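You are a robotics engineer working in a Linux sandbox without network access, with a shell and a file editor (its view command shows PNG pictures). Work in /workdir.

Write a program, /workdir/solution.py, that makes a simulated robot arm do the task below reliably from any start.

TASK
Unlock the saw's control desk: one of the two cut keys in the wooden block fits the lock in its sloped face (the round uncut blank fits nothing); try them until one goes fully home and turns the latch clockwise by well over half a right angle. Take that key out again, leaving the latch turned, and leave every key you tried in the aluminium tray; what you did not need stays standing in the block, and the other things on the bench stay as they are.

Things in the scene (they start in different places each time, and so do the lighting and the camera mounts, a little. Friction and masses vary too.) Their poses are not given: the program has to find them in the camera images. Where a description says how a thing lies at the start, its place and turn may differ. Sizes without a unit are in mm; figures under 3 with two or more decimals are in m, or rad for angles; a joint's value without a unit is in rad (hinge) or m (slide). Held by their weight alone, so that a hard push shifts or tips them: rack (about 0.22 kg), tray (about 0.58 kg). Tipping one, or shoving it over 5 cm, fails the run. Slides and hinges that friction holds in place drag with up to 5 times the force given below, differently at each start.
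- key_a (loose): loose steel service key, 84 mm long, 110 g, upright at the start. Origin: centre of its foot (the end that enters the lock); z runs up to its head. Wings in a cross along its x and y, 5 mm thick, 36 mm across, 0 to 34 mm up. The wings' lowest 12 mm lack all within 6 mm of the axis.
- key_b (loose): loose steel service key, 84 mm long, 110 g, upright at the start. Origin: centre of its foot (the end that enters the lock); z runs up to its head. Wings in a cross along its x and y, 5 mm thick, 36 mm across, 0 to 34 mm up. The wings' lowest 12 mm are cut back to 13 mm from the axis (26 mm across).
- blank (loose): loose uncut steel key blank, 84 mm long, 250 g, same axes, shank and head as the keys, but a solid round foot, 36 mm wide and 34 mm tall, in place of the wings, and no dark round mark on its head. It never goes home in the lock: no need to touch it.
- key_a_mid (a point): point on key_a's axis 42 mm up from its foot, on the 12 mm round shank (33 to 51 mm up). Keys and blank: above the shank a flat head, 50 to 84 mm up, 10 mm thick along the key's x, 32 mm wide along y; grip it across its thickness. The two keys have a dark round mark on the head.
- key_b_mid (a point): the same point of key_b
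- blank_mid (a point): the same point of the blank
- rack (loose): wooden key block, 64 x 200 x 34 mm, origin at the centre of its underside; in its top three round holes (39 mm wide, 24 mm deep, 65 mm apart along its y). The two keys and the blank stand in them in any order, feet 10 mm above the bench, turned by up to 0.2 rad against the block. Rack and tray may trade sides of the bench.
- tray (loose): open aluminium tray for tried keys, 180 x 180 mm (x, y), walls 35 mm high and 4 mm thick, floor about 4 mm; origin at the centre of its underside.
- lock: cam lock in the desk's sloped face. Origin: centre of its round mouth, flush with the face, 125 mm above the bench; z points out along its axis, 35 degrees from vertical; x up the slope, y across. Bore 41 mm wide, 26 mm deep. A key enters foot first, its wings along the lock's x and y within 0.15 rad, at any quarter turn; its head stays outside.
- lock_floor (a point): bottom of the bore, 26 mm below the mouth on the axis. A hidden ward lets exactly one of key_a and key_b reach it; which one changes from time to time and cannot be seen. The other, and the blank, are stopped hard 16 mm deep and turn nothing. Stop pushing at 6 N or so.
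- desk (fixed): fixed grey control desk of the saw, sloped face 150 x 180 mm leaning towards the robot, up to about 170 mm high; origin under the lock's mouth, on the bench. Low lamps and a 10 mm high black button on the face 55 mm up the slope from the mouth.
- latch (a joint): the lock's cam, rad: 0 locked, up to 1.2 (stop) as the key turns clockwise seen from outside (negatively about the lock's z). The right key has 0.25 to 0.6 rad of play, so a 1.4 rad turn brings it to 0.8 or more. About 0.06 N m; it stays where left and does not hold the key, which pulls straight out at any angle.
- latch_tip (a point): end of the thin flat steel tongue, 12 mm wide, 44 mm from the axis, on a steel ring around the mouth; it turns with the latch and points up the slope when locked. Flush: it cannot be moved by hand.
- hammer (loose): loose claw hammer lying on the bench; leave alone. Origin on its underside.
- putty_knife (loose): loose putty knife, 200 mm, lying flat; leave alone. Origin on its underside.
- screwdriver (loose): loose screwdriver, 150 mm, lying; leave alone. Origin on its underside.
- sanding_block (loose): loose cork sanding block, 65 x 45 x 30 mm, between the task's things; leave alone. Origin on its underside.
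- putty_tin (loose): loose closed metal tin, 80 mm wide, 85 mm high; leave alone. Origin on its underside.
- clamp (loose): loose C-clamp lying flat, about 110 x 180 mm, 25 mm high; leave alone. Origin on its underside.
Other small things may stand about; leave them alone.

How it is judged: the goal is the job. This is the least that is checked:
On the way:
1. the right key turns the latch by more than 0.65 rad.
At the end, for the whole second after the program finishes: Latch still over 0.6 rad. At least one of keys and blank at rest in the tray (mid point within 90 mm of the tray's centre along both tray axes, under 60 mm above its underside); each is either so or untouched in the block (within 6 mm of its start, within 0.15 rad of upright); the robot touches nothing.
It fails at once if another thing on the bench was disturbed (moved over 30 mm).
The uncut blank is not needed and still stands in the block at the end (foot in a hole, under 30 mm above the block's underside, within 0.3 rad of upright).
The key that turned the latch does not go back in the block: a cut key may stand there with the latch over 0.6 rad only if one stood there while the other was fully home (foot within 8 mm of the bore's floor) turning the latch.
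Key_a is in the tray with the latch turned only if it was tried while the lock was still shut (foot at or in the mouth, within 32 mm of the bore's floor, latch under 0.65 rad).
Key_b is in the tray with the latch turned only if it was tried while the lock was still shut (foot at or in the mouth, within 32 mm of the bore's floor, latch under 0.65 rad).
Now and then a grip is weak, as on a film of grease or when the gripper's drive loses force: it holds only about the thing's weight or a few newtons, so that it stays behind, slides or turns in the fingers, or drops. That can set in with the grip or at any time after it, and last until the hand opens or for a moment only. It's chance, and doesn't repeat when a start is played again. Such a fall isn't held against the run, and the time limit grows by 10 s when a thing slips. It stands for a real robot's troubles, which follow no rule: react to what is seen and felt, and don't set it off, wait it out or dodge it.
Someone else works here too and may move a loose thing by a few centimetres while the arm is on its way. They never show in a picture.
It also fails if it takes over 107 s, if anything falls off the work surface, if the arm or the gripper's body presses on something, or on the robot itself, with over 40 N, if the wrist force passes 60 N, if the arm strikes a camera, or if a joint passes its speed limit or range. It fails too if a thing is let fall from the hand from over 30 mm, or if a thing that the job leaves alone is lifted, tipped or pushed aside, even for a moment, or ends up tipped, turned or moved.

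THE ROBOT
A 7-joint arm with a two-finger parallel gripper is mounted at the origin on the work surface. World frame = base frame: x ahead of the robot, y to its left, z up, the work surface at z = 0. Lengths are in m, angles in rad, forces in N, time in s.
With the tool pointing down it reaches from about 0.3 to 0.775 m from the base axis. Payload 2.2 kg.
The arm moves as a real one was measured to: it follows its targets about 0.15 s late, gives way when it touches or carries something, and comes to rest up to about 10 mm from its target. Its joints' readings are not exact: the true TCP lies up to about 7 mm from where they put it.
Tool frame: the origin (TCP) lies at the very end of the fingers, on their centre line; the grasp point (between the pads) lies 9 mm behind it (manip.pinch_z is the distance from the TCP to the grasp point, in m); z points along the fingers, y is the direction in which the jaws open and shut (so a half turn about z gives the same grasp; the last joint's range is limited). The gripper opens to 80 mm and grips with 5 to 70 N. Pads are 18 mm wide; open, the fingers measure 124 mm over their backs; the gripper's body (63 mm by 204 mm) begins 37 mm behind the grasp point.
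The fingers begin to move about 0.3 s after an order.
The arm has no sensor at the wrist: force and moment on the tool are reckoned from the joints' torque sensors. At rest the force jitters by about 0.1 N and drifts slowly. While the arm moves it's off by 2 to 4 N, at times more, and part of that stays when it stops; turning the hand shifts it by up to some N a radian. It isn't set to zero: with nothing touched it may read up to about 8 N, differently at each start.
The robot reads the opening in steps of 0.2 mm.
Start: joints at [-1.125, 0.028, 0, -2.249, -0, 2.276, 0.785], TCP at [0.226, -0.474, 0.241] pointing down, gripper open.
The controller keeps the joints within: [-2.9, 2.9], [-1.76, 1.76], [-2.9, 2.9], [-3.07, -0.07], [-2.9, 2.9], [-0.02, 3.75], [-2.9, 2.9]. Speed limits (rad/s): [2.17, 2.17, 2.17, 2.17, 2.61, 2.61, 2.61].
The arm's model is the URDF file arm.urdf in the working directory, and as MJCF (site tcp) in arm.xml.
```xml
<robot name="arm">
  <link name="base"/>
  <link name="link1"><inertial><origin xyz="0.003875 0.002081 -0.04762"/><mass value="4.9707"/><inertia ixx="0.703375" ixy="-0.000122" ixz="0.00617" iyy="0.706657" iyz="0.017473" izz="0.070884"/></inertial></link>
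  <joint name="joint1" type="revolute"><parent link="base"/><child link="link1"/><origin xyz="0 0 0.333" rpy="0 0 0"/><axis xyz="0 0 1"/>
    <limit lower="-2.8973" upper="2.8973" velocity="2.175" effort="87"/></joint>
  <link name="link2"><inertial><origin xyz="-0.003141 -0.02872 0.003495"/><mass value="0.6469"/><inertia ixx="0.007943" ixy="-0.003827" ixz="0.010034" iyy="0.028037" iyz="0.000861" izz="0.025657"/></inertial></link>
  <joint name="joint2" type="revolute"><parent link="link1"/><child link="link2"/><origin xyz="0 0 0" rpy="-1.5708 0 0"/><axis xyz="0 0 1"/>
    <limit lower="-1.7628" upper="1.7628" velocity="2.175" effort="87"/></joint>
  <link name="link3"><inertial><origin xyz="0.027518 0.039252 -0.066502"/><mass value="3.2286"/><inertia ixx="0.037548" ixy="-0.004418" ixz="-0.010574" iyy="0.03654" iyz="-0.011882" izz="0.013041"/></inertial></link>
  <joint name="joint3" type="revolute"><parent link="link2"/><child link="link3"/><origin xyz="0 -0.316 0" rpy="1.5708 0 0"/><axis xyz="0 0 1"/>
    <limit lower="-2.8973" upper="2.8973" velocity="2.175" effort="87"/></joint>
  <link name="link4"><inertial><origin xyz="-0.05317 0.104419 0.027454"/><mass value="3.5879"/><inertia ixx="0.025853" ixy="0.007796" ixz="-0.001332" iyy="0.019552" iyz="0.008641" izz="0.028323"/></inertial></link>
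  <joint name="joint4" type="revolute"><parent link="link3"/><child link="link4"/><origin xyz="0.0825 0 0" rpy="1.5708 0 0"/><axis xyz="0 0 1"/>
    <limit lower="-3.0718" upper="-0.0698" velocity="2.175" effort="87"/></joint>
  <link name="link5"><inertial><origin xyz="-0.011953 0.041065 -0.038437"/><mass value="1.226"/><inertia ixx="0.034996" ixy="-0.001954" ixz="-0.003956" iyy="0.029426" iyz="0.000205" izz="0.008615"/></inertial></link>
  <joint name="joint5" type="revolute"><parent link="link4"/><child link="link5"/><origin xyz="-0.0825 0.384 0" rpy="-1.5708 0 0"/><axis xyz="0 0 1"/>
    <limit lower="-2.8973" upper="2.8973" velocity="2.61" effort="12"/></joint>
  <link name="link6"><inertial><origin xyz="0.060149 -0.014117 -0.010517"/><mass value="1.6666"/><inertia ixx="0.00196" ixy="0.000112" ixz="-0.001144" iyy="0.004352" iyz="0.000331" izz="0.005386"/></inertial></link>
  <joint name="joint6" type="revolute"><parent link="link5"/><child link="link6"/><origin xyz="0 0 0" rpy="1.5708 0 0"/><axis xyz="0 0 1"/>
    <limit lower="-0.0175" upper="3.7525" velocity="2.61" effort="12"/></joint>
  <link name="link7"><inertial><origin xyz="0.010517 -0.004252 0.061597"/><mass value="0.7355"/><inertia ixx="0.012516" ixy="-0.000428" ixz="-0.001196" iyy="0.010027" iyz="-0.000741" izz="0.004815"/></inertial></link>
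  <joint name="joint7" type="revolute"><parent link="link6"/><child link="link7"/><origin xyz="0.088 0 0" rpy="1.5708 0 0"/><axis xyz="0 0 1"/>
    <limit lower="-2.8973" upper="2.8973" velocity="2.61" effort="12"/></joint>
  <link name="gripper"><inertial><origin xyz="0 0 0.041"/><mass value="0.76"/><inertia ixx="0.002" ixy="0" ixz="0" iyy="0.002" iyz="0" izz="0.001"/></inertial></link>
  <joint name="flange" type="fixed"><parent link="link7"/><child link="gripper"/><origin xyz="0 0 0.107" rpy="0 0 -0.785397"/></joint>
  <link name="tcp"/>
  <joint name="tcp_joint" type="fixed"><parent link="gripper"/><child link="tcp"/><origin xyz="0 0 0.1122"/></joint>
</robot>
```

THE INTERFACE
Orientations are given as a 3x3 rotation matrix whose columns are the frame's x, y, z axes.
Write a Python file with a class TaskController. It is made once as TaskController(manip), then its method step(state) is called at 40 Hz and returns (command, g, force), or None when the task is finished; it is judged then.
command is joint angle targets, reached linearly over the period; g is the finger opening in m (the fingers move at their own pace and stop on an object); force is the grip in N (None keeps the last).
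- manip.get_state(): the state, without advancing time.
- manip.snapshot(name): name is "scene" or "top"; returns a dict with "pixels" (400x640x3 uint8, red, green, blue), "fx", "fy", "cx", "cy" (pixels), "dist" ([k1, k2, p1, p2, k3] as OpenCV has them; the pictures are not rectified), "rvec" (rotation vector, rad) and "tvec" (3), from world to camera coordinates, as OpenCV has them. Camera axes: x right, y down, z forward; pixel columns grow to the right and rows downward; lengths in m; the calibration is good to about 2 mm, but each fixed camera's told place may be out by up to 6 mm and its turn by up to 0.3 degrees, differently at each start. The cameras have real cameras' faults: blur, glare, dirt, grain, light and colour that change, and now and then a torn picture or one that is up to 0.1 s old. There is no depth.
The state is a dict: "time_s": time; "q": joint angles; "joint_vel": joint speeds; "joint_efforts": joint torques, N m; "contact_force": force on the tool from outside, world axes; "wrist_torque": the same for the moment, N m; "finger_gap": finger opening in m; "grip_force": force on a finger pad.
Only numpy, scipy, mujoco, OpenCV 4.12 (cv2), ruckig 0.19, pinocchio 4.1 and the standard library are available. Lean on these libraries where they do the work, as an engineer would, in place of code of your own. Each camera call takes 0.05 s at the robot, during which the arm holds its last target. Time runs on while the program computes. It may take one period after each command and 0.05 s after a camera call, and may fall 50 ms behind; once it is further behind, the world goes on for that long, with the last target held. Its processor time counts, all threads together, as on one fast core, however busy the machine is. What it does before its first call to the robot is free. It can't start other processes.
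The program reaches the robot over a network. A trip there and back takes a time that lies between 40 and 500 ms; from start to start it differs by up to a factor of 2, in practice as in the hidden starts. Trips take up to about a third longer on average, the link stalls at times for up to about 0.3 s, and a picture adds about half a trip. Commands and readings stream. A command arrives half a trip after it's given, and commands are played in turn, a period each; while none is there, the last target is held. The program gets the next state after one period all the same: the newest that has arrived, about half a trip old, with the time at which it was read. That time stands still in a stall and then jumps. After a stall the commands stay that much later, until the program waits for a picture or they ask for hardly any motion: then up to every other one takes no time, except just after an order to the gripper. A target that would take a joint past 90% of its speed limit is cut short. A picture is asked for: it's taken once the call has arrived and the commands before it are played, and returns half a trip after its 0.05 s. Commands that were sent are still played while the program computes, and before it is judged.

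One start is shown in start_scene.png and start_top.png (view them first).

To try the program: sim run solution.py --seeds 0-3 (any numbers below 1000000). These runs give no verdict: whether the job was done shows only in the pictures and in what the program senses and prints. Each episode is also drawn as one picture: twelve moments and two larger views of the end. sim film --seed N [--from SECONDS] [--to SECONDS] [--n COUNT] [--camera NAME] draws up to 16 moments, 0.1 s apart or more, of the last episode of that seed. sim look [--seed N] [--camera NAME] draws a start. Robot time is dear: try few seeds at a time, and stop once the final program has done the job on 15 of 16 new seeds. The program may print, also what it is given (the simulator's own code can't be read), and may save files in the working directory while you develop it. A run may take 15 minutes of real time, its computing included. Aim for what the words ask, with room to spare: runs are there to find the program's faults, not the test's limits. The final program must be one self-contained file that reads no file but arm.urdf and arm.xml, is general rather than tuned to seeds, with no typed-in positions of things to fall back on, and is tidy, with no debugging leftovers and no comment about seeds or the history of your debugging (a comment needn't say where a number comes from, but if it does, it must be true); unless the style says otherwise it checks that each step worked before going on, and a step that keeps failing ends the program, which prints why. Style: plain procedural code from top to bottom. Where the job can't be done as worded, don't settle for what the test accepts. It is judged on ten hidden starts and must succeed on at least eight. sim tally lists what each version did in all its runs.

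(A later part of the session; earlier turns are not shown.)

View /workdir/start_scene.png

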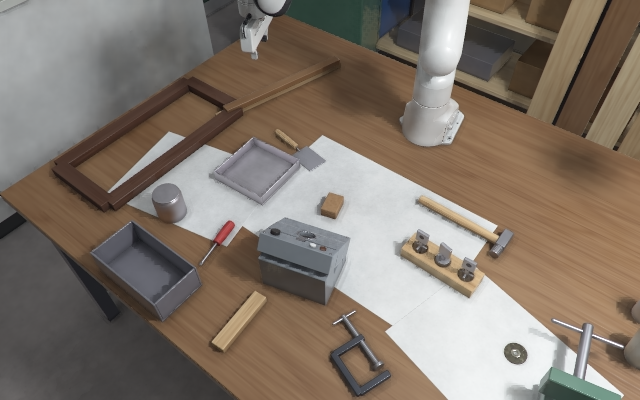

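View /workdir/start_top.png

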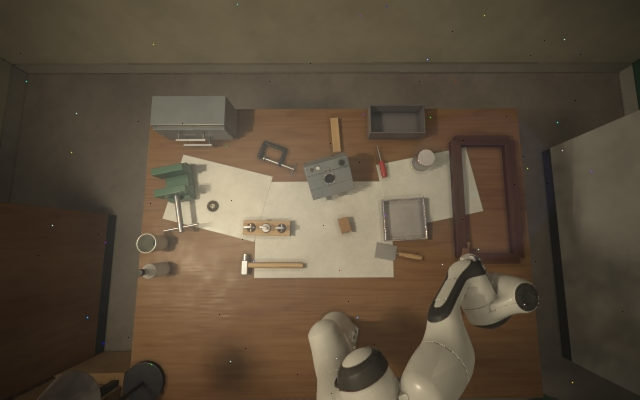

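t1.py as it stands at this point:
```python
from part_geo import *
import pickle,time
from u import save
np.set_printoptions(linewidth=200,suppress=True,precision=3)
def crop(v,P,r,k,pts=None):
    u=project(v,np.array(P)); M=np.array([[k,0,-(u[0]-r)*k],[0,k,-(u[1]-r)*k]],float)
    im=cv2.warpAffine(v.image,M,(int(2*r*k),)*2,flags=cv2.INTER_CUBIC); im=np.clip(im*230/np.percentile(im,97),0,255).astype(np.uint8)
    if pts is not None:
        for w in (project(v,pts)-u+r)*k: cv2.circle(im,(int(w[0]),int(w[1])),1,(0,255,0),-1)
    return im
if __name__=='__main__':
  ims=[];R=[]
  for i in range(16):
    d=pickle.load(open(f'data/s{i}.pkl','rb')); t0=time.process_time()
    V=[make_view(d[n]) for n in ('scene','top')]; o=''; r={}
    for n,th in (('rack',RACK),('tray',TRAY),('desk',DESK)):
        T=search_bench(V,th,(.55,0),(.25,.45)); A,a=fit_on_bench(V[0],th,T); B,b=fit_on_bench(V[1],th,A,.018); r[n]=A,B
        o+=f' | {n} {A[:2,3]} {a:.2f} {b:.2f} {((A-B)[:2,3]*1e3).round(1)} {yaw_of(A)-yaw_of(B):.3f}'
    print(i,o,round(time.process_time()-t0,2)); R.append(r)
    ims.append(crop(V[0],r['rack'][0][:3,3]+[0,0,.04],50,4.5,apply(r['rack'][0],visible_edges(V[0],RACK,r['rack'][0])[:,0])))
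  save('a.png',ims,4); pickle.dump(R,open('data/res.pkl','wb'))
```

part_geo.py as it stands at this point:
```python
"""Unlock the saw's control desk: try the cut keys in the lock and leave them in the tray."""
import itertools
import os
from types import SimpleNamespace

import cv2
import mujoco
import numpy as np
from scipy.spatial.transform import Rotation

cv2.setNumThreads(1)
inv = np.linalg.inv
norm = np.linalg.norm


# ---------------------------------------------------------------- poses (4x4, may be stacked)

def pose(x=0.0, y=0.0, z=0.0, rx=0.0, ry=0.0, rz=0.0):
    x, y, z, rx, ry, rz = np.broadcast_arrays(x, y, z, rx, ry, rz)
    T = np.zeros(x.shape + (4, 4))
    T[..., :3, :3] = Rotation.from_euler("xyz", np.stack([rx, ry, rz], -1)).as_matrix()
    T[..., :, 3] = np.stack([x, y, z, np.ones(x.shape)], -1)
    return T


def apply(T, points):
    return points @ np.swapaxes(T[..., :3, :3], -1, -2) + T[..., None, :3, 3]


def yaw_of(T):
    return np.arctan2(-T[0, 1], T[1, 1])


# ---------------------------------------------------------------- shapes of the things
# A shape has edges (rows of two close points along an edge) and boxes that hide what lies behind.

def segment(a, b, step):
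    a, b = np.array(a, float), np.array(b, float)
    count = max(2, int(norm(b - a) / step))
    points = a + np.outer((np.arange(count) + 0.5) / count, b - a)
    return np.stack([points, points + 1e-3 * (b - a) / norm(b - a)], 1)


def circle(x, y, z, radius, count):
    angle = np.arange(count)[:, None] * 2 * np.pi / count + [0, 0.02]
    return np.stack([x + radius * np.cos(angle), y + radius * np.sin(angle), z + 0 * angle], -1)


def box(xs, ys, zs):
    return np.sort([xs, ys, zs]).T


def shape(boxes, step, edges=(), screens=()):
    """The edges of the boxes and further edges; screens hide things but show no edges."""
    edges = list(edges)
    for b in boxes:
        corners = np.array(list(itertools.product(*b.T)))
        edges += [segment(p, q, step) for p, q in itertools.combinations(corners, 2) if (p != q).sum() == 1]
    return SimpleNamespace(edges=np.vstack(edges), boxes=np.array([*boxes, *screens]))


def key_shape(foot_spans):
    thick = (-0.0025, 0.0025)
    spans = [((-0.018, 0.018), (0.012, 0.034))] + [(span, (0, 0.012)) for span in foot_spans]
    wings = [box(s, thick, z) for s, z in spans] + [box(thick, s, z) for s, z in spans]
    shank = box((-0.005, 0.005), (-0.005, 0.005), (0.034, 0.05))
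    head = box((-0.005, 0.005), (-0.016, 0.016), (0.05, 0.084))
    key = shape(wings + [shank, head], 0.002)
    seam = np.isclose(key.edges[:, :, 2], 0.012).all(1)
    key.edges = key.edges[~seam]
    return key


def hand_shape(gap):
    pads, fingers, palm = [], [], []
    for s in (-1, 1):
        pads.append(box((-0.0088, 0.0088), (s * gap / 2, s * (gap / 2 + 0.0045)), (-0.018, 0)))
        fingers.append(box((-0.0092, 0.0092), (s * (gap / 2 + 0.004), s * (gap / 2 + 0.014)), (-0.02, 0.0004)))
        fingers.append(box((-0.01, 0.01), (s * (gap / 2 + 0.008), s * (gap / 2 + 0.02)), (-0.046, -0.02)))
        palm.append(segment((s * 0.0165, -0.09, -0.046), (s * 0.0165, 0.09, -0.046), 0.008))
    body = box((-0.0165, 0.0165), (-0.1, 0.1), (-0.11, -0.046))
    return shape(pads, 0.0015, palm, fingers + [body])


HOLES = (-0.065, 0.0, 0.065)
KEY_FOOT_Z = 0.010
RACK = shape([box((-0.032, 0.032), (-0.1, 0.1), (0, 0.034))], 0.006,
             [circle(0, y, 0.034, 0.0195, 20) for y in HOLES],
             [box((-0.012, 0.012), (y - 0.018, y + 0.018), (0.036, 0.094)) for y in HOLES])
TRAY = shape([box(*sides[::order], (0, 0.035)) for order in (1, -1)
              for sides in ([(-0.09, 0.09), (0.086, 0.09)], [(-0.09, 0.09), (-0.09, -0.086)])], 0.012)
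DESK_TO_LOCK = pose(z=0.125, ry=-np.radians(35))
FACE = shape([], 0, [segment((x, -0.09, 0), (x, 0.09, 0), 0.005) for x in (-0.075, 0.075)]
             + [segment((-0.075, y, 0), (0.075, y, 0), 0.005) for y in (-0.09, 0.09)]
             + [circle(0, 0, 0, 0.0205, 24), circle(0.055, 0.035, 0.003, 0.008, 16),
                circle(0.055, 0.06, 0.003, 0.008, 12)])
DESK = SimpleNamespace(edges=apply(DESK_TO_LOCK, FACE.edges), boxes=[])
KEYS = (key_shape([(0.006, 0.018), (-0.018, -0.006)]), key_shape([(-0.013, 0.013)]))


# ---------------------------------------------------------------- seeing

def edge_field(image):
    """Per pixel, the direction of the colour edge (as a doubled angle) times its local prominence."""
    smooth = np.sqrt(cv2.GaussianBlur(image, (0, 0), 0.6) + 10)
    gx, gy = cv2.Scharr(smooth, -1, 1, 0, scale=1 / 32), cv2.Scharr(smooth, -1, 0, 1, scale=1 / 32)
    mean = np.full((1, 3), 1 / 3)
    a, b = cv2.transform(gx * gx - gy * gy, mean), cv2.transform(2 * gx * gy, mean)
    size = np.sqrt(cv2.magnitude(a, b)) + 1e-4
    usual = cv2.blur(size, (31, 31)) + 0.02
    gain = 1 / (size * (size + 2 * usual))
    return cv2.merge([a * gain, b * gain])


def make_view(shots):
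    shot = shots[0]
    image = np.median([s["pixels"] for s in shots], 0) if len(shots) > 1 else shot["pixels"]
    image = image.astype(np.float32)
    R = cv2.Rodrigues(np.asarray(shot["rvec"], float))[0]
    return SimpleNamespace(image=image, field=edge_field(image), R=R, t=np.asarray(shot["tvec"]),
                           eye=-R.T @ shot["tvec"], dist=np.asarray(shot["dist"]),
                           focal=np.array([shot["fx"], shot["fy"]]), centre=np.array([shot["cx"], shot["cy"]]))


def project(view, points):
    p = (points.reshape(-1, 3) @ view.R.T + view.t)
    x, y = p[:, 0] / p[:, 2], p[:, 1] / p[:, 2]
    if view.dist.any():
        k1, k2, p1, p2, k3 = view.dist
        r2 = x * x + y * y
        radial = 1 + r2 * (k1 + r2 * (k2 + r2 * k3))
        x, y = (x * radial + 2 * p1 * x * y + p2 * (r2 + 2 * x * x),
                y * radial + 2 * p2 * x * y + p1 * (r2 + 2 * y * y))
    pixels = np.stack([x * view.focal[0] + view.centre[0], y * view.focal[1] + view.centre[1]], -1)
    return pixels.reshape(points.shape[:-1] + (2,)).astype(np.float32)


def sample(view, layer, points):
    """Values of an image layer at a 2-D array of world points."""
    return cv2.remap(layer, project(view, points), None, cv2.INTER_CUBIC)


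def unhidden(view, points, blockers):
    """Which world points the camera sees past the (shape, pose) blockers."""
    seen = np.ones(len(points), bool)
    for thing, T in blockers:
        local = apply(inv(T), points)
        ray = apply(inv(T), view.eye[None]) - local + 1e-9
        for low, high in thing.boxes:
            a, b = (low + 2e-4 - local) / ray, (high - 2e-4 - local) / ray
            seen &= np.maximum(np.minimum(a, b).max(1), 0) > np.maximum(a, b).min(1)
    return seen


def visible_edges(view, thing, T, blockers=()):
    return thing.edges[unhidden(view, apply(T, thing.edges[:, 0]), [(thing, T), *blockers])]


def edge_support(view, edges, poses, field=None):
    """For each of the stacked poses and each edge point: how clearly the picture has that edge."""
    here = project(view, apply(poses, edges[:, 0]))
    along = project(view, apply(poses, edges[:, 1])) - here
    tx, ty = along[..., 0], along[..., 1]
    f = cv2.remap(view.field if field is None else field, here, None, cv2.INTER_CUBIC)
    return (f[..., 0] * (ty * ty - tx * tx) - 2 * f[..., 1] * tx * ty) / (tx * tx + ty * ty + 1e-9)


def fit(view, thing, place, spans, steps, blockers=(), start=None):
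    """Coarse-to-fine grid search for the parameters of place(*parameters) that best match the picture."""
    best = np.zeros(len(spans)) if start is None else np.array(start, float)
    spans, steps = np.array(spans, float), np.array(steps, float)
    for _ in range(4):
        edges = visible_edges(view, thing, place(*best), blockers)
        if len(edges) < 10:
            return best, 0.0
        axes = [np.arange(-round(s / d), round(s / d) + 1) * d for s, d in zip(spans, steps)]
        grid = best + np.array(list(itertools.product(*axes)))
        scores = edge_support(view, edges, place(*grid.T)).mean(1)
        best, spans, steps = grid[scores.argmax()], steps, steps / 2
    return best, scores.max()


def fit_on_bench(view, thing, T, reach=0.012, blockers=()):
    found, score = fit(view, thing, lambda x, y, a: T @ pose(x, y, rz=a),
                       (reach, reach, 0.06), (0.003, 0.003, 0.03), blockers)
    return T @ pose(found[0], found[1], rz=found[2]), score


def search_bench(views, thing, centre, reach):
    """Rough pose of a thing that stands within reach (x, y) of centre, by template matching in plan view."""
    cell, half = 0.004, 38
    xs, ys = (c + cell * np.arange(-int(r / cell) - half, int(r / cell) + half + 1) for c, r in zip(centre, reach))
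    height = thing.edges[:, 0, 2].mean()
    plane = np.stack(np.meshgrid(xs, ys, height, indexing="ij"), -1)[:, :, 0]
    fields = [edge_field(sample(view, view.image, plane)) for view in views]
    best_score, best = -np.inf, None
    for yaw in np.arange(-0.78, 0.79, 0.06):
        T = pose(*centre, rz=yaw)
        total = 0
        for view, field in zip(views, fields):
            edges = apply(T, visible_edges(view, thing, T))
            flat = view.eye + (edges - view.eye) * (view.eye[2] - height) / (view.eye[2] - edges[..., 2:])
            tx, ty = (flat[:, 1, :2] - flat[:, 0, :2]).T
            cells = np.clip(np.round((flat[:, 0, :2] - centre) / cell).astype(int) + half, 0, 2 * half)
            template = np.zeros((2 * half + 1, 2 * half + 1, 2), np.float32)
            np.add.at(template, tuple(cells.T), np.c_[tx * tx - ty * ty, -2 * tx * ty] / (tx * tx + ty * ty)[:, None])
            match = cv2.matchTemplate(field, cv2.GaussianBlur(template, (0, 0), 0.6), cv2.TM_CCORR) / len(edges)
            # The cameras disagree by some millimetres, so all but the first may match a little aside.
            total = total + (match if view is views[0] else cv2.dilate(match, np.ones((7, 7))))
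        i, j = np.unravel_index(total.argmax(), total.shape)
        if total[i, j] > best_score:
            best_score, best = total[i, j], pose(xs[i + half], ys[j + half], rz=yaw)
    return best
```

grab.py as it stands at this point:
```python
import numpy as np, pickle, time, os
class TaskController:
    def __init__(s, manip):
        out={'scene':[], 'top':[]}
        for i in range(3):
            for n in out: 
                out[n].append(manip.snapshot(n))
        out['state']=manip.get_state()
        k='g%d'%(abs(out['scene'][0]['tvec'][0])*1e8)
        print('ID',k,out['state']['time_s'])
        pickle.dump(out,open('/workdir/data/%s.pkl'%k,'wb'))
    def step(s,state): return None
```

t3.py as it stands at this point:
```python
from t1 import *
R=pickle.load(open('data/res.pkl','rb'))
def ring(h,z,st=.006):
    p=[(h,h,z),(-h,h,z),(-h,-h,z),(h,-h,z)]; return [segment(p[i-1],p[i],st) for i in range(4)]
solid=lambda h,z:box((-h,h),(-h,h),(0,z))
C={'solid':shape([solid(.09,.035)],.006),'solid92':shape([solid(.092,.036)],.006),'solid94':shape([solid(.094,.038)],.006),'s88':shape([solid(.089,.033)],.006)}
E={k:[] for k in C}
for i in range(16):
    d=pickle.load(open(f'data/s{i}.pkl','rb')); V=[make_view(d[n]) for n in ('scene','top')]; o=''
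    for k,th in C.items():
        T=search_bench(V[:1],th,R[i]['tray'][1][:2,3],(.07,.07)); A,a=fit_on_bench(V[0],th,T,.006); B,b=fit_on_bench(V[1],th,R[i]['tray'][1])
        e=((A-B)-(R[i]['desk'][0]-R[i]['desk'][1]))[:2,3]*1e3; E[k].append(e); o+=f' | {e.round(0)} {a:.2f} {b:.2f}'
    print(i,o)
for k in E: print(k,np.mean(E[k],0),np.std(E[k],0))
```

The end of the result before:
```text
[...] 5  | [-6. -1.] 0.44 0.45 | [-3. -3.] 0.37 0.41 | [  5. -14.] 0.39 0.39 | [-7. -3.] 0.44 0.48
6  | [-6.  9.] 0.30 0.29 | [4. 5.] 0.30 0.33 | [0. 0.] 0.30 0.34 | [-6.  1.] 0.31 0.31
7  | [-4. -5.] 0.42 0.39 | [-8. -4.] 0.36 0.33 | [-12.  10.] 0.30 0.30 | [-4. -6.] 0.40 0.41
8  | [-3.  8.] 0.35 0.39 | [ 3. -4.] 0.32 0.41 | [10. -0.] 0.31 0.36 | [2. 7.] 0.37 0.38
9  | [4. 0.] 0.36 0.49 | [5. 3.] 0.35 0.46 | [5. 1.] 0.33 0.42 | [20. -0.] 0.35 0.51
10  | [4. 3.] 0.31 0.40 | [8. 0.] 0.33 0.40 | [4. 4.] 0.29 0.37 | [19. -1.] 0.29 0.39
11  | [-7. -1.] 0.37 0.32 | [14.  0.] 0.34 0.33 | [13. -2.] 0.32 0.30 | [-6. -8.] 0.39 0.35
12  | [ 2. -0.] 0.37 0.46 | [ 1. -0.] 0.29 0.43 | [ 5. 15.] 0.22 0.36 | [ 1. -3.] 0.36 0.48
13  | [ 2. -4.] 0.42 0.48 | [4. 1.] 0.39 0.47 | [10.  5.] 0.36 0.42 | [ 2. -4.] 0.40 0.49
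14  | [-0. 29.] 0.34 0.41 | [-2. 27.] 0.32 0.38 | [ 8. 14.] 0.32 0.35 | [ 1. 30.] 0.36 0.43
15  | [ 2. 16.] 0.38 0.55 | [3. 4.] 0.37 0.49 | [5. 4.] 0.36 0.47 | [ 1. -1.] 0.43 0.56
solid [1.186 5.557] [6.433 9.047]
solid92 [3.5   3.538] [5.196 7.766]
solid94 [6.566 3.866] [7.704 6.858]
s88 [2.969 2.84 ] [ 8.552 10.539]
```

```bash
cd /workdir; cat > t4.py <<'E'
from t1 import *
ims=[]
for i in range(16):
    d=pickle.load(open(f'data/s{i}.pkl','rb')); o=''
    for n in ('scene','top'):
        G=[cv2.cvtColor(x['pixels'],cv2.COLOR_RGB2GRAY).astype(np.float32) for x in d[n]]
        H=[cv2.GaussianBlur(g,(0,0),1.2)-cv2.GaussianBlur(g,(0,0),4) for g in G]
        e=[]
        for a,b in ((0,1),(1,2),(0,2)):
            D=cv2.blur((H[a]-H[b])**2,(1,9)).mean(1)/(cv2.blur(H[a]**2+H[b]**2,(1,9)).mean(1)+4); e.append(D.max())
        o+=str(np.array(e))
        if max(e)>.2 and len(ims)<6: ims+=[x['pixels'] for x in d[n]]
    print(i,o)
if ims: save('a.png',ims,3)
E
python t4.py
```

```text
0 [0.034 0.031 0.036][0.003 0.003 0.003]
1 [0.002 0.002 0.001][0.005 0.005 0.005]
2 [0.001 0.001 0.001][0.401 0.357 0.325]
3 [0.    0.    0.001][0.052 0.047 0.052]
4 [0.    0.006 0.006][0.006 0.005 0.005]
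5 [0.034 0.046 0.038][0.003 0.003 0.004]
6 [0.01  0.011 0.009][0.247 0.238 0.214]
7 [0. 0. 0.][0.004 0.004 0.004]
8 [0. 0. 0.][0.027 0.026 0.046]
9 [0.002 0.002 0.002][0.489 0.585 0.571]
10 [0.001 0.001 0.001][0.066 0.049 0.071]
11 [0. 0. 0.][0.028 0.078 0.047]
12 [0. 0. 0.][0.047 0.041 0.051]
13 [0.001 0.002 0.002][0.309 0.372 0.362]
14 [0.052 0.07  0.103][0.18  0.056 0.153]
15 [0.001 0.001 0.002][0.029 0.03  0.026]
```

```bash
cd /workdir; python - <<'E'
s=open('part_geo.py').read()
a=s.index('TRAY = shape'); b=s.index('DESK_TO_LOCK =')
s=s[:a]+'TRAY = shape([box((-0.09, 0.09), (-0.09, 0.09), (0, 0.035))], 0.006)\n'+s[b:]
s+='''

def outline(view, T, half, height):
    """A flat shape made of the clearest edges now seen around T, to recognise the thing by later."""
    ticks = np.arange(-half, half, 0.002)
    plane = np.stack(np.meshgrid(ticks, ticks, height, indexing="ij"), -1)[:, :, 0]
    field = edge_field(sample(view, view.image, apply(T, plane))).reshape(-1, 2)
    clearest = np.argsort(-norm(field, axis=1))[:1200:3]
    angle = np.arctan2(field[clearest, 1], field[clearest, 0]) / 2
    points = plane.reshape(-1, 3)[clearest]
    along = np.c_[np.cos(angle), -np.sin(angle), 0 * angle]
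    return SimpleNamespace(edges=np.stack([points, points + 1e-3 * along], 1), boxes=[])


def blank_likeness(view, rack):
    """Per hole: how bright and grey it is where a cut key has gaps between its wings."""
    gaps = np.array([[r * np.cos(a + d), r * np.sin(a + d), 0.0345] for r in (0.011, 0.014)
                     for a in np.pi / 4 + np.arange(4) * np.pi / 2 for d in (-0.25, 0, 0.25)])
    wood = np.array([[x, y, 0.024] for x in (-0.026, 0.026) for y in np.linspace(-0.03, 0.03, 7)])
    likeness = []
    for y in HOLES:
        key = rack @ pose(0, y, KEY_FOOT_Z)
        blue = []
        for points in (apply(key, gaps), apply(key, wood)):
            points = points[unhidden(view, points, [(KEYS[0], key)])]
            blue.append(np.median(sample(view, view.image, points[None])[0, :, 2]) + 3)
        likeness.append(np.log(blue[0] / blue[1]))
    return np.array(likeness)


def find_hand(view, tool, gap, guess, reach, blockers=()):
    """The level shift from where the joints put the hand to where the camera sees it."""
    found, score = fit(view, hand_shape(gap), lambda x, y: pose(x, y) @ guess @ tool,
                       (reach, reach), (0.001, 0.001), blockers)
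    return pose(*found) @ guess, score


def find_held_key(view, tool, gap):
    """The key's pose in the hand. Between flat pads it can only slide and swing in their plane."""
    def in_hand(side, out, swing):
        return pose(side, 0, out - PINCH, ry=swing) @ pose(z=PINCH) @ inv(GRIP)

    results = [fit(view, key, lambda *p: tool @ in_hand(*p), (0.012, 0.016, 0.64), (0.002, 0.002, 0.08),
                   [(hand_shape(gap), tool)]) for key in KEYS]
    found, score = max(results, key=lambda result: result[1])
    print("held key", np.round(found, 4), [round(float(r[1]), 2) for r in results])
    return in_hand(*found), score
'''
s=s.replace("\n\n# ---------------------------------------------------------------- seeing","""
PINCH = 0.009                                   # from the pads' middle to the TCP
GRIP = pose(z=0.058, rx=np.pi, rz=np.pi / 2)    # the tool in the key's frame, pads across the head


# ---------------------------------------------------------------- seeing""")
open('part_geo.py','w').write(s)
E
cat > part_arm.py <<'E'


# ---------------------------------------------------------------- the arm

PERIOD = 0.025
MODEL = mujoco.MjModel.from_xml_path(os.path.join(os.path.dirname(os.path.abspath(__file__)), "arm.xml"))
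DATA = mujoco.MjData(MODEL)
LOWER, UPPER = MODEL.jnt_range.T + [[0.1], [-0.1]]
SPEED = 0.65 * np.array([2.17, 2.17, 2.17, 2.17, 2.61, 2.61, 2.61])
# The arm behaves as springs on the joints and on the tool that pull against dry joint friction.
JOINT_SPRING = np.diag([43.0, 32, 53, 27, 37, 27, 11])
TOOL_SPRING = np.diag([710.0, 710, 710, 11, 11, 11])
FRICTION = np.array([1.1, 1.4, 0.7, 0.7, 0.95, 0.8, 0.33])


class Failure(Exception):
    """A step that cannot be done; ends the program."""


class KeyLost(Exception):
    """The fingers have closed on nothing."""


def kinematics(q):
    DATA.qpos[:] = q
    mujoco.mj_kinematics(MODEL, DATA)
    mujoco.mj_comPos(MODEL, DATA)
    T, J = np.eye(4), np.zeros((6, 7))
    T[:3, :3], T[:3, 3] = DATA.site_xmat[0].reshape(3, 3), DATA.site_xpos[0]
    mujoco.mj_jacSite(MODEL, DATA, J[:3], J[3:], 0)
    return T, J


def twist_between(A, B):
    return np.r_[B[:3, 3] - A[:3, 3], cv2.Rodrigues(B[:3, :3] @ A[:3, :3].T)[0].ravel()]


def solve_ik(goal, q, rounds=3, hold_elbow=False):
    for _ in range(rounds):
        T, J = kinematics(q)
        if hold_elbow:
            J[:, 2] = 0
        step = J.T @ np.linalg.solve(J @ J.T + 1e-4 * np.eye(6), twist_between(T, goal))
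        q = q + step / max(1, 4 * np.abs(step).max())
    return q


def joints_for(goal, elbow, wrist_near, wrist_max=2.6):
    """Joints for the goal or its half turn about the fingers, whichever keeps the last joint near wrist_near."""
    heading = np.arctan2(goal[1, 3], goal[0, 3])
    seed = np.array([heading - elbow, 0.5, elbow, -2.1, -1.2 * elbow, 2.5, 0.0])
    seed[6] += twist_between(np.eye(4), inv(kinematics(seed)[0]) @ goal)[5]
    q = solve_ik(goal, seed, 40, hold_elbow=True)
    wrists = q[6] + np.pi * np.arange(-2, 3)
    wrists = wrists[(wrists > -2.6) & (wrists < wrist_max)]
    error = norm(twist_between(kinematics(q)[0], goal))
    q[6] = wrists[np.abs(wrists - wrist_near).argmin()]
    if error > 1e-3 or (q < LOWER).any() or (q > UPPER).any():
        raise Failure(f"cannot reach {goal[:3, 3].round(3)}")
    return q


def same_side(bot, goal):
    """The tool goal or its half turn about the fingers, whichever is nearer to the present pose."""
    return goal if goal[:3, 0] @ aim(bot)[:3, 0] > 0 else goal @ pose(rz=np.pi)


def aim(bot):
    return kinematics(bot.q)[0]


def tool(bot):
    return kinematics(bot.state["q"])[0]


def tick(bot, q=None):
    """One period on the way to joints q, with the target led by what friction holds back."""
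    if q is not None:
        change = q - bot.q
        bot.drag += (np.sign(change) - bot.drag) * np.minimum(np.abs(change) / 0.0015, 0.35)
        bot.q = q
    J = kinematics(bot.q)[1]
    lead = np.linalg.solve(JOINT_SPRING + J.T @ TOOL_SPRING @ J, FRICTION * bot.drag)
    yield bot.q + lead + bot.trim
    if bot.holding and bot.state["finger_gap"] < 0.004:
        bot.holding = False
        raise KeyLost


def wait(bot, seconds):
    for _ in range(round(seconds / PERIOD)):
        yield from tick(bot)


def ramp(seconds):
    t = np.linspace(0, 1, max(2, round(seconds / PERIOD)) + 1)[1:]
    return t * t * (3 - 2 * t)


def travel(bot, goal, clear=0.28):
    """A move in joint space, arched so that the TCP passes the middle at least at height clear."""
    start, trim = bot.q, bot.trim
    middle = (start + goal) / 2
    T = kinematics(middle)[0]
    arch = solve_ik(pose(z=max(0, clear - T[2, 3])) @ T, middle, 10, hold_elbow=True) - middle
    seconds = max(0.8, 1.5 * ((np.abs(goal - start) + 2 * np.abs(arch)) / SPEED).max())
    for s in ramp(seconds):
        bot.trim = trim * (1 - s)
        yield from tick(bot, start + s * (goal - start) + 4 * s * (1 - s) * arch)


def move(bot, goal, seconds, limit=np.inf):
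    """A straight move of the tool. Stops and returns False if the force changes by more than limit."""
    start, rest = aim(bot), np.array(bot.state["contact_force"])
    twist = twist_between(start, goal)
    for s in ramp(max(seconds, 1.5 * norm(twist[3:]) / SPEED[6])):
        T = start.copy()
        T[:3, 3] += s * twist[:3]
        T[:3, :3] = cv2.Rodrigues(s * twist[3:])[0] @ start[:3, :3]
        yield from tick(bot, solve_ik(T, bot.q))
        if norm(bot.state["contact_force"] - rest) > limit:
            return False
    return True


def settle(bot, rounds=3):
    """Come to rest, and trim the target until the tool is where it is meant to be."""
    yield from wait(bot, 0.5)
    for _ in range(rounds):
        error = twist_between(tool(bot), aim(bot))
        print("   settle", (error * 1000).round(1))
        if norm(error[:3]) < 0.001:
            break
        bot.trim = np.clip(bot.trim + bot.q - bot.state["q"], -0.03, 0.03)
        yield from wait(bot, 0.45)


def look(bot, camera="scene", shots=2):
    view = make_view([bot.manip.snapshot(camera) for _ in range(shots)])
    bot.state = bot.manip.get_state()
    return view


def wait_for_fingers(bot):
    gaps = []
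    while len(gaps) < 24 or (len(gaps) < 80 and np.ptp(gaps[-6:]) > 0.0005):
        yield from tick(bot)
        gaps.append(bot.state["finger_gap"])


def grip(bot):
    bot.gap = 0.0
    yield from wait_for_fingers(bot)
    bot.holding = bot.state["finger_gap"] > 0.006
    return bot.state["finger_gap"]


def release(bot):
    bot.holding, bot.gap = False, 0.05
    yield from wait_for_fingers(bot)


def push(bot, frame, held, spot, end, speed=0.02):
    """Move the foot of the held key down the frame's z at spot = [x, y] until it is stopped or reaches end.

    The target never leads the foot by much, so that the arm's own spring limits the force."""
    level = (inv(frame) @ aim(bot) @ held)[2, 3]
    lead, track = 0.005, []
    for _ in range(400):
        foot = (inv(frame) @ tool(bot) @ held)[:3, 3]
        force = (bot.state["contact_force"] - bot.rest) @ frame[:3, 2]
        track.append((bot.state["time_s"], foot[2]))
        earlier = [z for t, z in track if t < track[-1][0] - 0.3]
        if foot[2] < end:
            break
        if len(track) > 24 and earlier and earlier[-1] - foot[2] < 0.0004:
            if force > 3.0 or lead > 0.009:
                break
            lead += 0.0002
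        level = max(level - speed * PERIOD, min(level, foot[2] - lead))
        yield from tick(bot, solve_ik(frame @ pose(*spot, level) @ inv(held), bot.q))
    print(f"   push t={bot.state['time_s']:.1f} foot", (foot * 1000).round(1), "spot", (np.array(spot) * 1000).round(1), "force", force.round(1), lead)
    return foot


def spiral(bot, frame, held, spot, radius):
    """Slide the lightly pressed foot round spot in a widening spiral; returns where it sank, or None."""
    top = (inv(frame) @ tool(bot) @ held)[2, 3]
    angle = r = 0.0
    while r < radius:
        angle += PERIOD * min(7.0, 0.022 / max(r, 1e-6))
        r = min(0.001 + 0.003 * angle / (2 * np.pi), 0.002 * angle)
        foot = (inv(frame) @ tool(bot) @ held)[:3, 3]
        if foot[2] < top - 0.002:
            return foot[:2]
        target = pose(spot[0] + r * np.cos(angle), spot[1] + r * np.sin(angle), top - 0.0045)
        yield from tick(bot, solve_ik(frame @ target @ inv(held), bot.q))
    yield from move(bot, frame @ pose(*spot, top - 0.003) @ inv(held), 0.4)
    return None
E
cat > part_job.py <<'E'


# ---------------------------------------------------------------- the job

BENCH_CENTRE, BENCH_REACH = (0.55, 0.0), (0.25, 0.45)
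SHOW = 0.06         # height of the key's foot over the lock's mouth when it is looked at
TURN = 1.42


def survey(bot):
    """Find the desk, the block and the tray, and tell the blank from the keys."""
    for _ in range(3):
        scene, top = look(bot, "scene", 3), look(bot, "top", 2)
        desk, desk_score = fit_on_bench(scene, DESK, search_bench([scene, top], DESK, BENCH_CENTRE, BENCH_REACH))
        rack, rack_score = fit_on_bench(scene, RACK, search_bench([scene, top], RACK, BENCH_CENTRE, BENCH_REACH))
        tray, tray_score = fit_on_bench(top, TRAY, search_bench([top, scene], TRAY, BENCH_CENTRE, BENCH_REACH))
        rack_above = fit_on_bench(top, RACK, rack, 0.018)[0]
        likeness = blank_likeness(scene, rack) + blank_likeness(top, rack_above)
        order = np.argsort(likeness)
        print("survey", desk_score, rack_score, tray_score, likeness)
        if min(desk_score, rack_score) > 0.25 and tray_score > 0.18 and likeness[order[2]] > likeness[order[1]] + 0.25:
            break
    else:
        raise Failure("cannot make out the desk, the block with its blank and the tray")
    bot.lock, bot.rack, bot.tray = desk @ DESK_TO_LOCK, rack, tray
    bot.tray_outline = outline(scene, tray, 0.11, 0.025)
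    bot.first_scene, bot.first_top = scene, top
    return [HOLES[i] for i in order[:2]]


def refind(view, thing, T, blockers=()):
    """Find a thing again that someone may have moved by a few centimetres."""
    stayed = fit_on_bench(view, thing, T, 0.006, blockers)
    moved = fit_on_bench(view, thing, search_bench([view], thing, T[:2, 3], (0.07, 0.07)), 0.006, blockers)
    return moved if moved[1] > 1.1 * stayed[1] else stayed


def locate_hand(bot, view, reach=0.02):
    bot.shift, score = find_hand(view, tool(bot), bot.state["finger_gap"], bot.shift, reach)
    print(f"hand t={bot.state['time_s']:.1f}", (bot.shift[:2, 3] * 1000).round(1), round(score, 2))
    return score


def take_from_block(bot, hole):
    for attempt in range(3):
        key = bot.rack @ pose(0, hole, KEY_FOOT_Z)
        # The jaws are held askew to the camera's line of sight, so that the hand does not hide its pads.
        sight = np.arctan2(*(bot.first_scene.eye - key[:3, 3])[1::-1])
        above = pose(*key[:2, 3], 0.1, rz=sight - 0.95) @ GRIP
        bot.gap = 0.06
        yield from travel(bot, joints_for(above, 0.0, -0.5), 0.28 if attempt == 0 else 0.0)
        yield from wait(bot, 0.35)
        view = look(bot)
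        hand_score = locate_hand(bot, view)
        rack, rack_score = refind(view, RACK, bot.rack, [(hand_shape(bot.gap), bot.shift @ tool(bot))])
        print("rack", (rack - bot.rack)[:2, 3] * 1000, rack_score)
        if rack_score < 0.2 or hand_score < 0.1:
            continue
        bot.rack = rack
        goal = same_side(bot, inv(bot.shift) @ rack @ pose(0, hole, KEY_FOOT_Z) @ GRIP)
        yield from move(bot, pose(z=0.05) @ goal, 0.7)
        yield from move(bot, goal, 0.8, 10.0)
        yield from settle(bot)
        view = look(bot, shots=1)
        rack, score = fit_on_bench(view, RACK, bot.rack, 0.012, [(hand_shape(bot.gap), bot.shift @ tool(bot))])
        print("rack again", (rack - bot.rack)[:2, 3] * 1000, score)
        f0 = bot.state["contact_force"]
        p0 = tool(bot)
        gap = yield from grip(bot)
        print("grip", gap, bot.state["grip_force"], (bot.state["contact_force"] - f0).round(1), ((tool(bot) - p0)[:3, 3] * 1000).round(1))
        if 0.008 < gap < 0.013:
            yield from move(bot, pose(z=0.035) @ goal, 0.7)
            yield from move(bot, pose(z=0.13) @ goal, 0.7)
            return
        yield from release(bot)
        yield from move(bot, pose(z=0.09) @ goal, 0.8)
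    raise Failure("cannot take the key from the block")


def inspect_key(bot):
    yield from wait(bot, 0.4)
    view = look(bot)
    locate_hand(bot, view, 0.012)
    held, score = find_held_key(view, bot.shift @ tool(bot), bot.state["finger_gap"])
    return held


def insert(bot, lock, held):
    """Push the key into the lock, feeling for the way where it is stopped. Returns where its foot ends up."""
    spot = np.zeros(2)
    yield from move(bot, lock @ pose(z=0.008) @ inv(held), 0.8)
    yield from settle(bot, 2)
    bot.rest = np.array(bot.state["contact_force"])
    for _ in range(5):
        foot = yield from push(bot, lock, held, spot, -0.032)
        depth = -foot[2]
        if depth > 0.0215:
            break
        sank = yield from spiral(bot, lock, held, spot, 0.013 if depth < 0.008 else 0.008)
        if sank is None:
            break
        spot = sank
    return foot


def try_key(bot):
    lock_heading = np.arctan2(bot.lock[1, 3], bot.lock[0, 3])
    elbow = 1.1 if yaw_of(bot.lock) < lock_heading else -1.1
    square = pose(rz=np.pi / 2)     # jaws across the slope, where the camera sees the key between them
    show = joints_for(inv(bot.shift) @ bot.lock @ square @ pose(z=SHOW) @ GRIP, elbow, -0.8, 1.1)
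    yield from travel(bot, show)
    held = yield from inspect_key(bot)
    lock = inv(bot.shift) @ bot.lock @ square
    if (aim(bot) @ held)[:3, 0] @ lock[:3, 0] < 0:
        held = held @ pose(rz=np.pi)
    foot = yield from insert(bot, lock, held)
    home = foot[2] < -0.0215
    if home:
        for s in ramp(1.6):
            yield from tick(bot, solve_ik(lock @ pose(*foot[:2], foot[2] - 0.003, rz=-TURN * s) @ inv(held), bot.q))
        yield from wait(bot, 0.4)
        print("turned", twist_between(np.eye(4), inv(lock) @ tool(bot) @ held).round(4), bot.state["wrist_torque"] @ lock[:3, 2])
        yield from move(bot, lock @ pose(*foot, rz=0.1 - TURN) @ inv(held), 0.3)
    turn = 0.1 - TURN if home else 0.0
    yield from move(bot, lock @ pose(*foot[:2], 0.01, rz=turn) @ inv(held), 0.9)
    yield from move(bot, lock @ pose(z=SHOW) @ inv(held), 0.7)
    after = yield from inspect_key(bot)
    look(bot, "top")
    return home


def put_in_tray(bot, place):
    held = inv(GRIP)
    spot = pose(0, place, 0.004)
    yield from travel(bot, joints_for(bot.tray @ spot @ pose(z=0.11) @ GRIP, 0.0, bot.q[6]))
    yield from wait(bot, 0.2)
    tray, score = refind(look(bot, shots=1), bot.tray_outline, bot.tray)
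    print("tray", (tray - bot.tray)[:2, 3] * 1000, score)
    bot.tray = tray
    goal = same_side(bot, tray @ spot @ GRIP)
    yield from move(bot, pose(z=0.09) @ goal, 0.4)
    yield from move(bot, pose(z=0.012) @ goal, 0.9)
    yield from wait(bot, 0.35)
    bot.rest = np.array(bot.state["contact_force"])
    yield from push(bot, goal @ held, held, [0, 0], -0.025)
    yield from release(bot)
    yield from move(bot, pose(z=0.1) @ goal, 0.8)


def job(bot):
    holes = survey(bot)
    for hole, place in zip(holes, (-0.026, 0.026)):
        yield from take_from_block(bot, hole)
        opened = yield from try_key(bot)
        yield from put_in_tray(bot, place)
        if opened:
            print("done")
            yield from wait(bot, 0.4)
            return
    raise Failure("neither key opened the lock")


class TaskController:
    def __init__(self, manip):
        state = manip.get_state()
        self.bot = SimpleNamespace(manip=manip, state=state, q=np.array(state["q"]), drag=np.zeros(7),
                                   trim=np.zeros(7), gap=0.06, holding=False, shift=np.eye(4))
        self.steps = job(self.bot)

    def step(self, state):
        self.bot.state = state
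        try:
            return next(self.steps), self.bot.gap, 60.0
        except StopIteration:
            return None
        except (Failure, KeyLost) as failure:
            print("Stopped:", repr(failure))
            return None
E
cat > part_dev.py <<'E'


import pickle
np.set_printoptions(linewidth=200, suppress=True, precision=3)
_TC = TaskController
class _M:
    def __init__(s, m): s.m = m; s.pics = []
    def get_state(s): return s.m.get_state()
    def snapshot(s, n):
        x = s.m.snapshot(n); f = __import__('sys')._getframe(1); names = []
        while f and len(names) < 3: names.append(f.f_code.co_name); f = f.f_back
        s.pics.append((n, [k for k in names if k not in ('look', '<listcomp>')][0], x, s.m.get_state())); return x
class TaskController(_TC):
    def __init__(s, m): s.M = _M(m); s.log = []; super().__init__(s.M)
    def step(s, st):
        try: r = super().step(st)
        except Exception:
            import traceback; print(traceback.format_exc()); r = None
        if r is not None: s.log.append((dict(st), s.bot.q.copy(), r[0], r[1]))
        if r is None or (st['time_s'] > 104 and not hasattr(s, 'saved')):
            s.saved = 1
            k = 'r%d' % (abs(s.M.pics[0][2]['tvec'][0]) * 1e8); print('ID', k)
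            pickle.dump(dict(log=s.log, pics=s.M.pics[:60], bot={a: b for a, b in vars(s.bot).items() if isinstance(b, np.ndarray)}), open('/workdir/data/%s.pkl' % k, 'wb'))
        return r
E
cat > run.sh <<'E'
cat part_geo.py part_arm.py part_job.py > solution.py; cat solution.py part_dev.py $2 > dev.py
sim run dev.py --seeds $1 > o.txt; awk '/^seed/{s=$2; sub(":","",s)} / ID /{print "mv data/"$2".pkl data/run"s".pkl"}' o.txt | sh; cat o.txt
E
cat part_geo.py part_arm.py part_job.py > solution.py; cat > t5.py <<'E'
from solution import *
import pickle
np.set_printoptions(linewidth=200,suppress=True,precision=2)
R=pickle.load(open('data/res.pkl','rb'))
q0=np.array([-1.125, 0.028, 0, -2.249, -0, 2.276, 0.785])
def path(a,b,lock):
    bot=SimpleNamespace(q=a,trim=np.zeros(7),drag=np.zeros(7),holding=False); P=[];S=[]
    for c in travel(bot,b): P.append((kinematics(bot.q)[0]@inv(GRIP))[:3,3]); S.append(kinematics(bot.q)[0][2,2])
    P=np.array(P); L=apply(inv(lock),P); k=(abs(L[:,1])<.12)&(abs(L[:,0])<.1)
    return '%.1fs z%.2f face %.3f tilt %.2f|'%(len(P)/40,P[:,2].min(),L[k,2].min() if k.any() else 9,np.arccos(-max(S)))
for r in R:
    lock=r['desk'][0]@DESK_TO_LOCK; key=r['rack'][0]; sight=np.arctan2(.52-key[1,3],1.14-key[0,3])
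    a=joints_for(pose(*key[:2,3],.1,rz=sight-.95)@GRIP,0,-.5); a2=joints_for(key@pose(z=.14)@GRIP,0,a[6])
    el=1.1 if yaw_of(lock)<np.arctan2(lock[1,3],lock[0,3]) else -1.1
    b=joints_for(lock@pose(rz=np.pi/2)@pose(z=.06)@GRIP,el,-.8,1.1); c=joints_for(r['tray'][1]@pose(z=.114)@GRIP,0,b[6])
    print(b,a[6].round(1),c[6].round(1),path(q0,a,lock),path(a2,b,lock),path(b,c,lock),path(c,a,lock))
E
python t5.py
```

```text
[-1.13  0.15  1.1  -2.42 -1.33  2.98 -1.04] 0.6 -1.1 1.9s z0.10 face 0.106 tilt 0.00| 2.0s z0.14 face 0.060 tilt 0.61| 1.8s z0.11 face 0.059 tilt 0.61| 1.6s z0.10 face 0.117 tilt 0.00|
[ 1.16  0.43 -1.1  -2.22  1.42  2.78 -0.47] -1.2 -0.3 1.8s z0.10 face 9.000 tilt 0.00| 1.9s z0.14 face 0.060 tilt 0.61| 1.9s z0.11 face 0.059 tilt 0.61| 1.2s z0.10 face 0.147 tilt 0.00|
[-1.2   0.12  1.1  -2.45 -1.3   3.04 -1.1 ] 0.3 -1.3 1.8s z0.10 face 0.046 tilt 0.00| 1.9s z0.14 face 0.060 tilt 0.61| 1.5s z0.11 face 0.058 tilt 0.61| 1.4s z0.10 face 0.055 tilt 0.00|
[ 1.08  0.29 -1.1  -2.32  1.38  2.89 -0.49] -1.2 -0.0 1.8s z0.10 face 9.000 tilt 0.00| 1.7s z0.14 face 0.060 tilt 0.61| 1.7s z0.11 face 0.058 tilt 0.61| 1.1s z0.10 face 0.080 tilt 0.00|
[-1.25  0.32  1.1  -2.31 -1.38  2.89 -1.12] 0.4 -1.3 1.8s z0.10 face 0.123 tilt 0.00| 2.0s z0.14 face 0.060 tilt 0.61| 1.8s z0.11 face 0.059 tilt 0.61| 1.6s z0.10 face 0.090 tilt 0.00|
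[-1.1   0.39  1.1  -2.25 -1.41  2.82 -1.12] -1.3 -0.3 1.9s z0.10 face 9.000 tilt 0.00| 1.8s z0.14 face 0.057 tilt 0.61| 1.8s z0.11 face 0.059 tilt 0.61| 1.1s z0.10 face 0.097 tilt 0.00|
[-1.28  0.31  1.1  -2.34 -1.35  2.97 -1.25] 0.5 -1.3 1.8s z0.10 face 0.079 tilt 0.00| 2.0s z0.14 face 0.058 tilt 0.61| 1.9s z0.11 face 0.059 tilt 0.61| 1.6s z0.10 face 0.099 tilt 0.00|
[-1.28  0.16  1.1  -2.44 -1.29  3.07 -1.21] 0.3 -1.2 1.8s z0.10 face 0.064 tilt 0.00| 1.9s z0.14 face 0.059 tilt 0.61| 1.8s z0.11 face 0.059 tilt 0.61| 1.3s z0.10 face 0.090 tilt 0.00|
[ 1.22  0.04 -1.1  -2.49  1.24  3.09 -0.46] 0.4 -1.5 1.8s z0.10 face 0.052 tilt 0.00| 1.5s z0.14 face 0.059 tilt 0.62| 2.0s z0.11 face 0.060 tilt 0.62| 1.8s z0.10 face 0.071 tilt 0.00|
[ 1.21  0.31 -1.1  -2.3   1.39  2.82 -0.56] 0.6 -1.3 1.9s z0.10 face 0.070 tilt 0.00| 1.7s z0.14 face 0.057 tilt 0.61| 1.9s z0.11 face 0.060 tilt 0.61| 1.6s z0.10 face 0.090 tilt 0.00|
[-1.25  0.22  1.1  -2.39 -1.34  3.   -1.16] 0.3 -1.3 1.7s z0.10 face 0.060 tilt 0.00| 1.9s z0.14 face 0.059 tilt 0.61| 1.7s z0.11 face 0.058 tilt 0.61| 1.4s z0.10 face 0.080 tilt 0.00|
[-1.27  0.32  1.1  -2.31 -1.38  2.89 -1.13] 0.2 -1.6 1.6s z0.10 face 0.142 tilt 0.00| 1.9s z0.14 face 0.060 tilt 0.61| 1.9s z0.11 face 0.059 tilt 0.61| 1.6s z0.10 face 0.141 tilt 0.00|
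Traceback (most recent call last):
  File "/workdir/t5.py", line 15, in <module>
    b=joints_for(lock@pose(rz=np.pi/2)@pose(z=.06)@GRIP,el,-.8,1.1); c=joints_for(r['tray'][1]@pose(z=.114)@GRIP,0,b[6])
  File "/workdir/solution.py", line 321, in joints_for
    raise Failure(f"cannot reach {goal[:3, 3].round(3)}")
solution.Failure: cannot reach [0.51 0.02 0.22]
```

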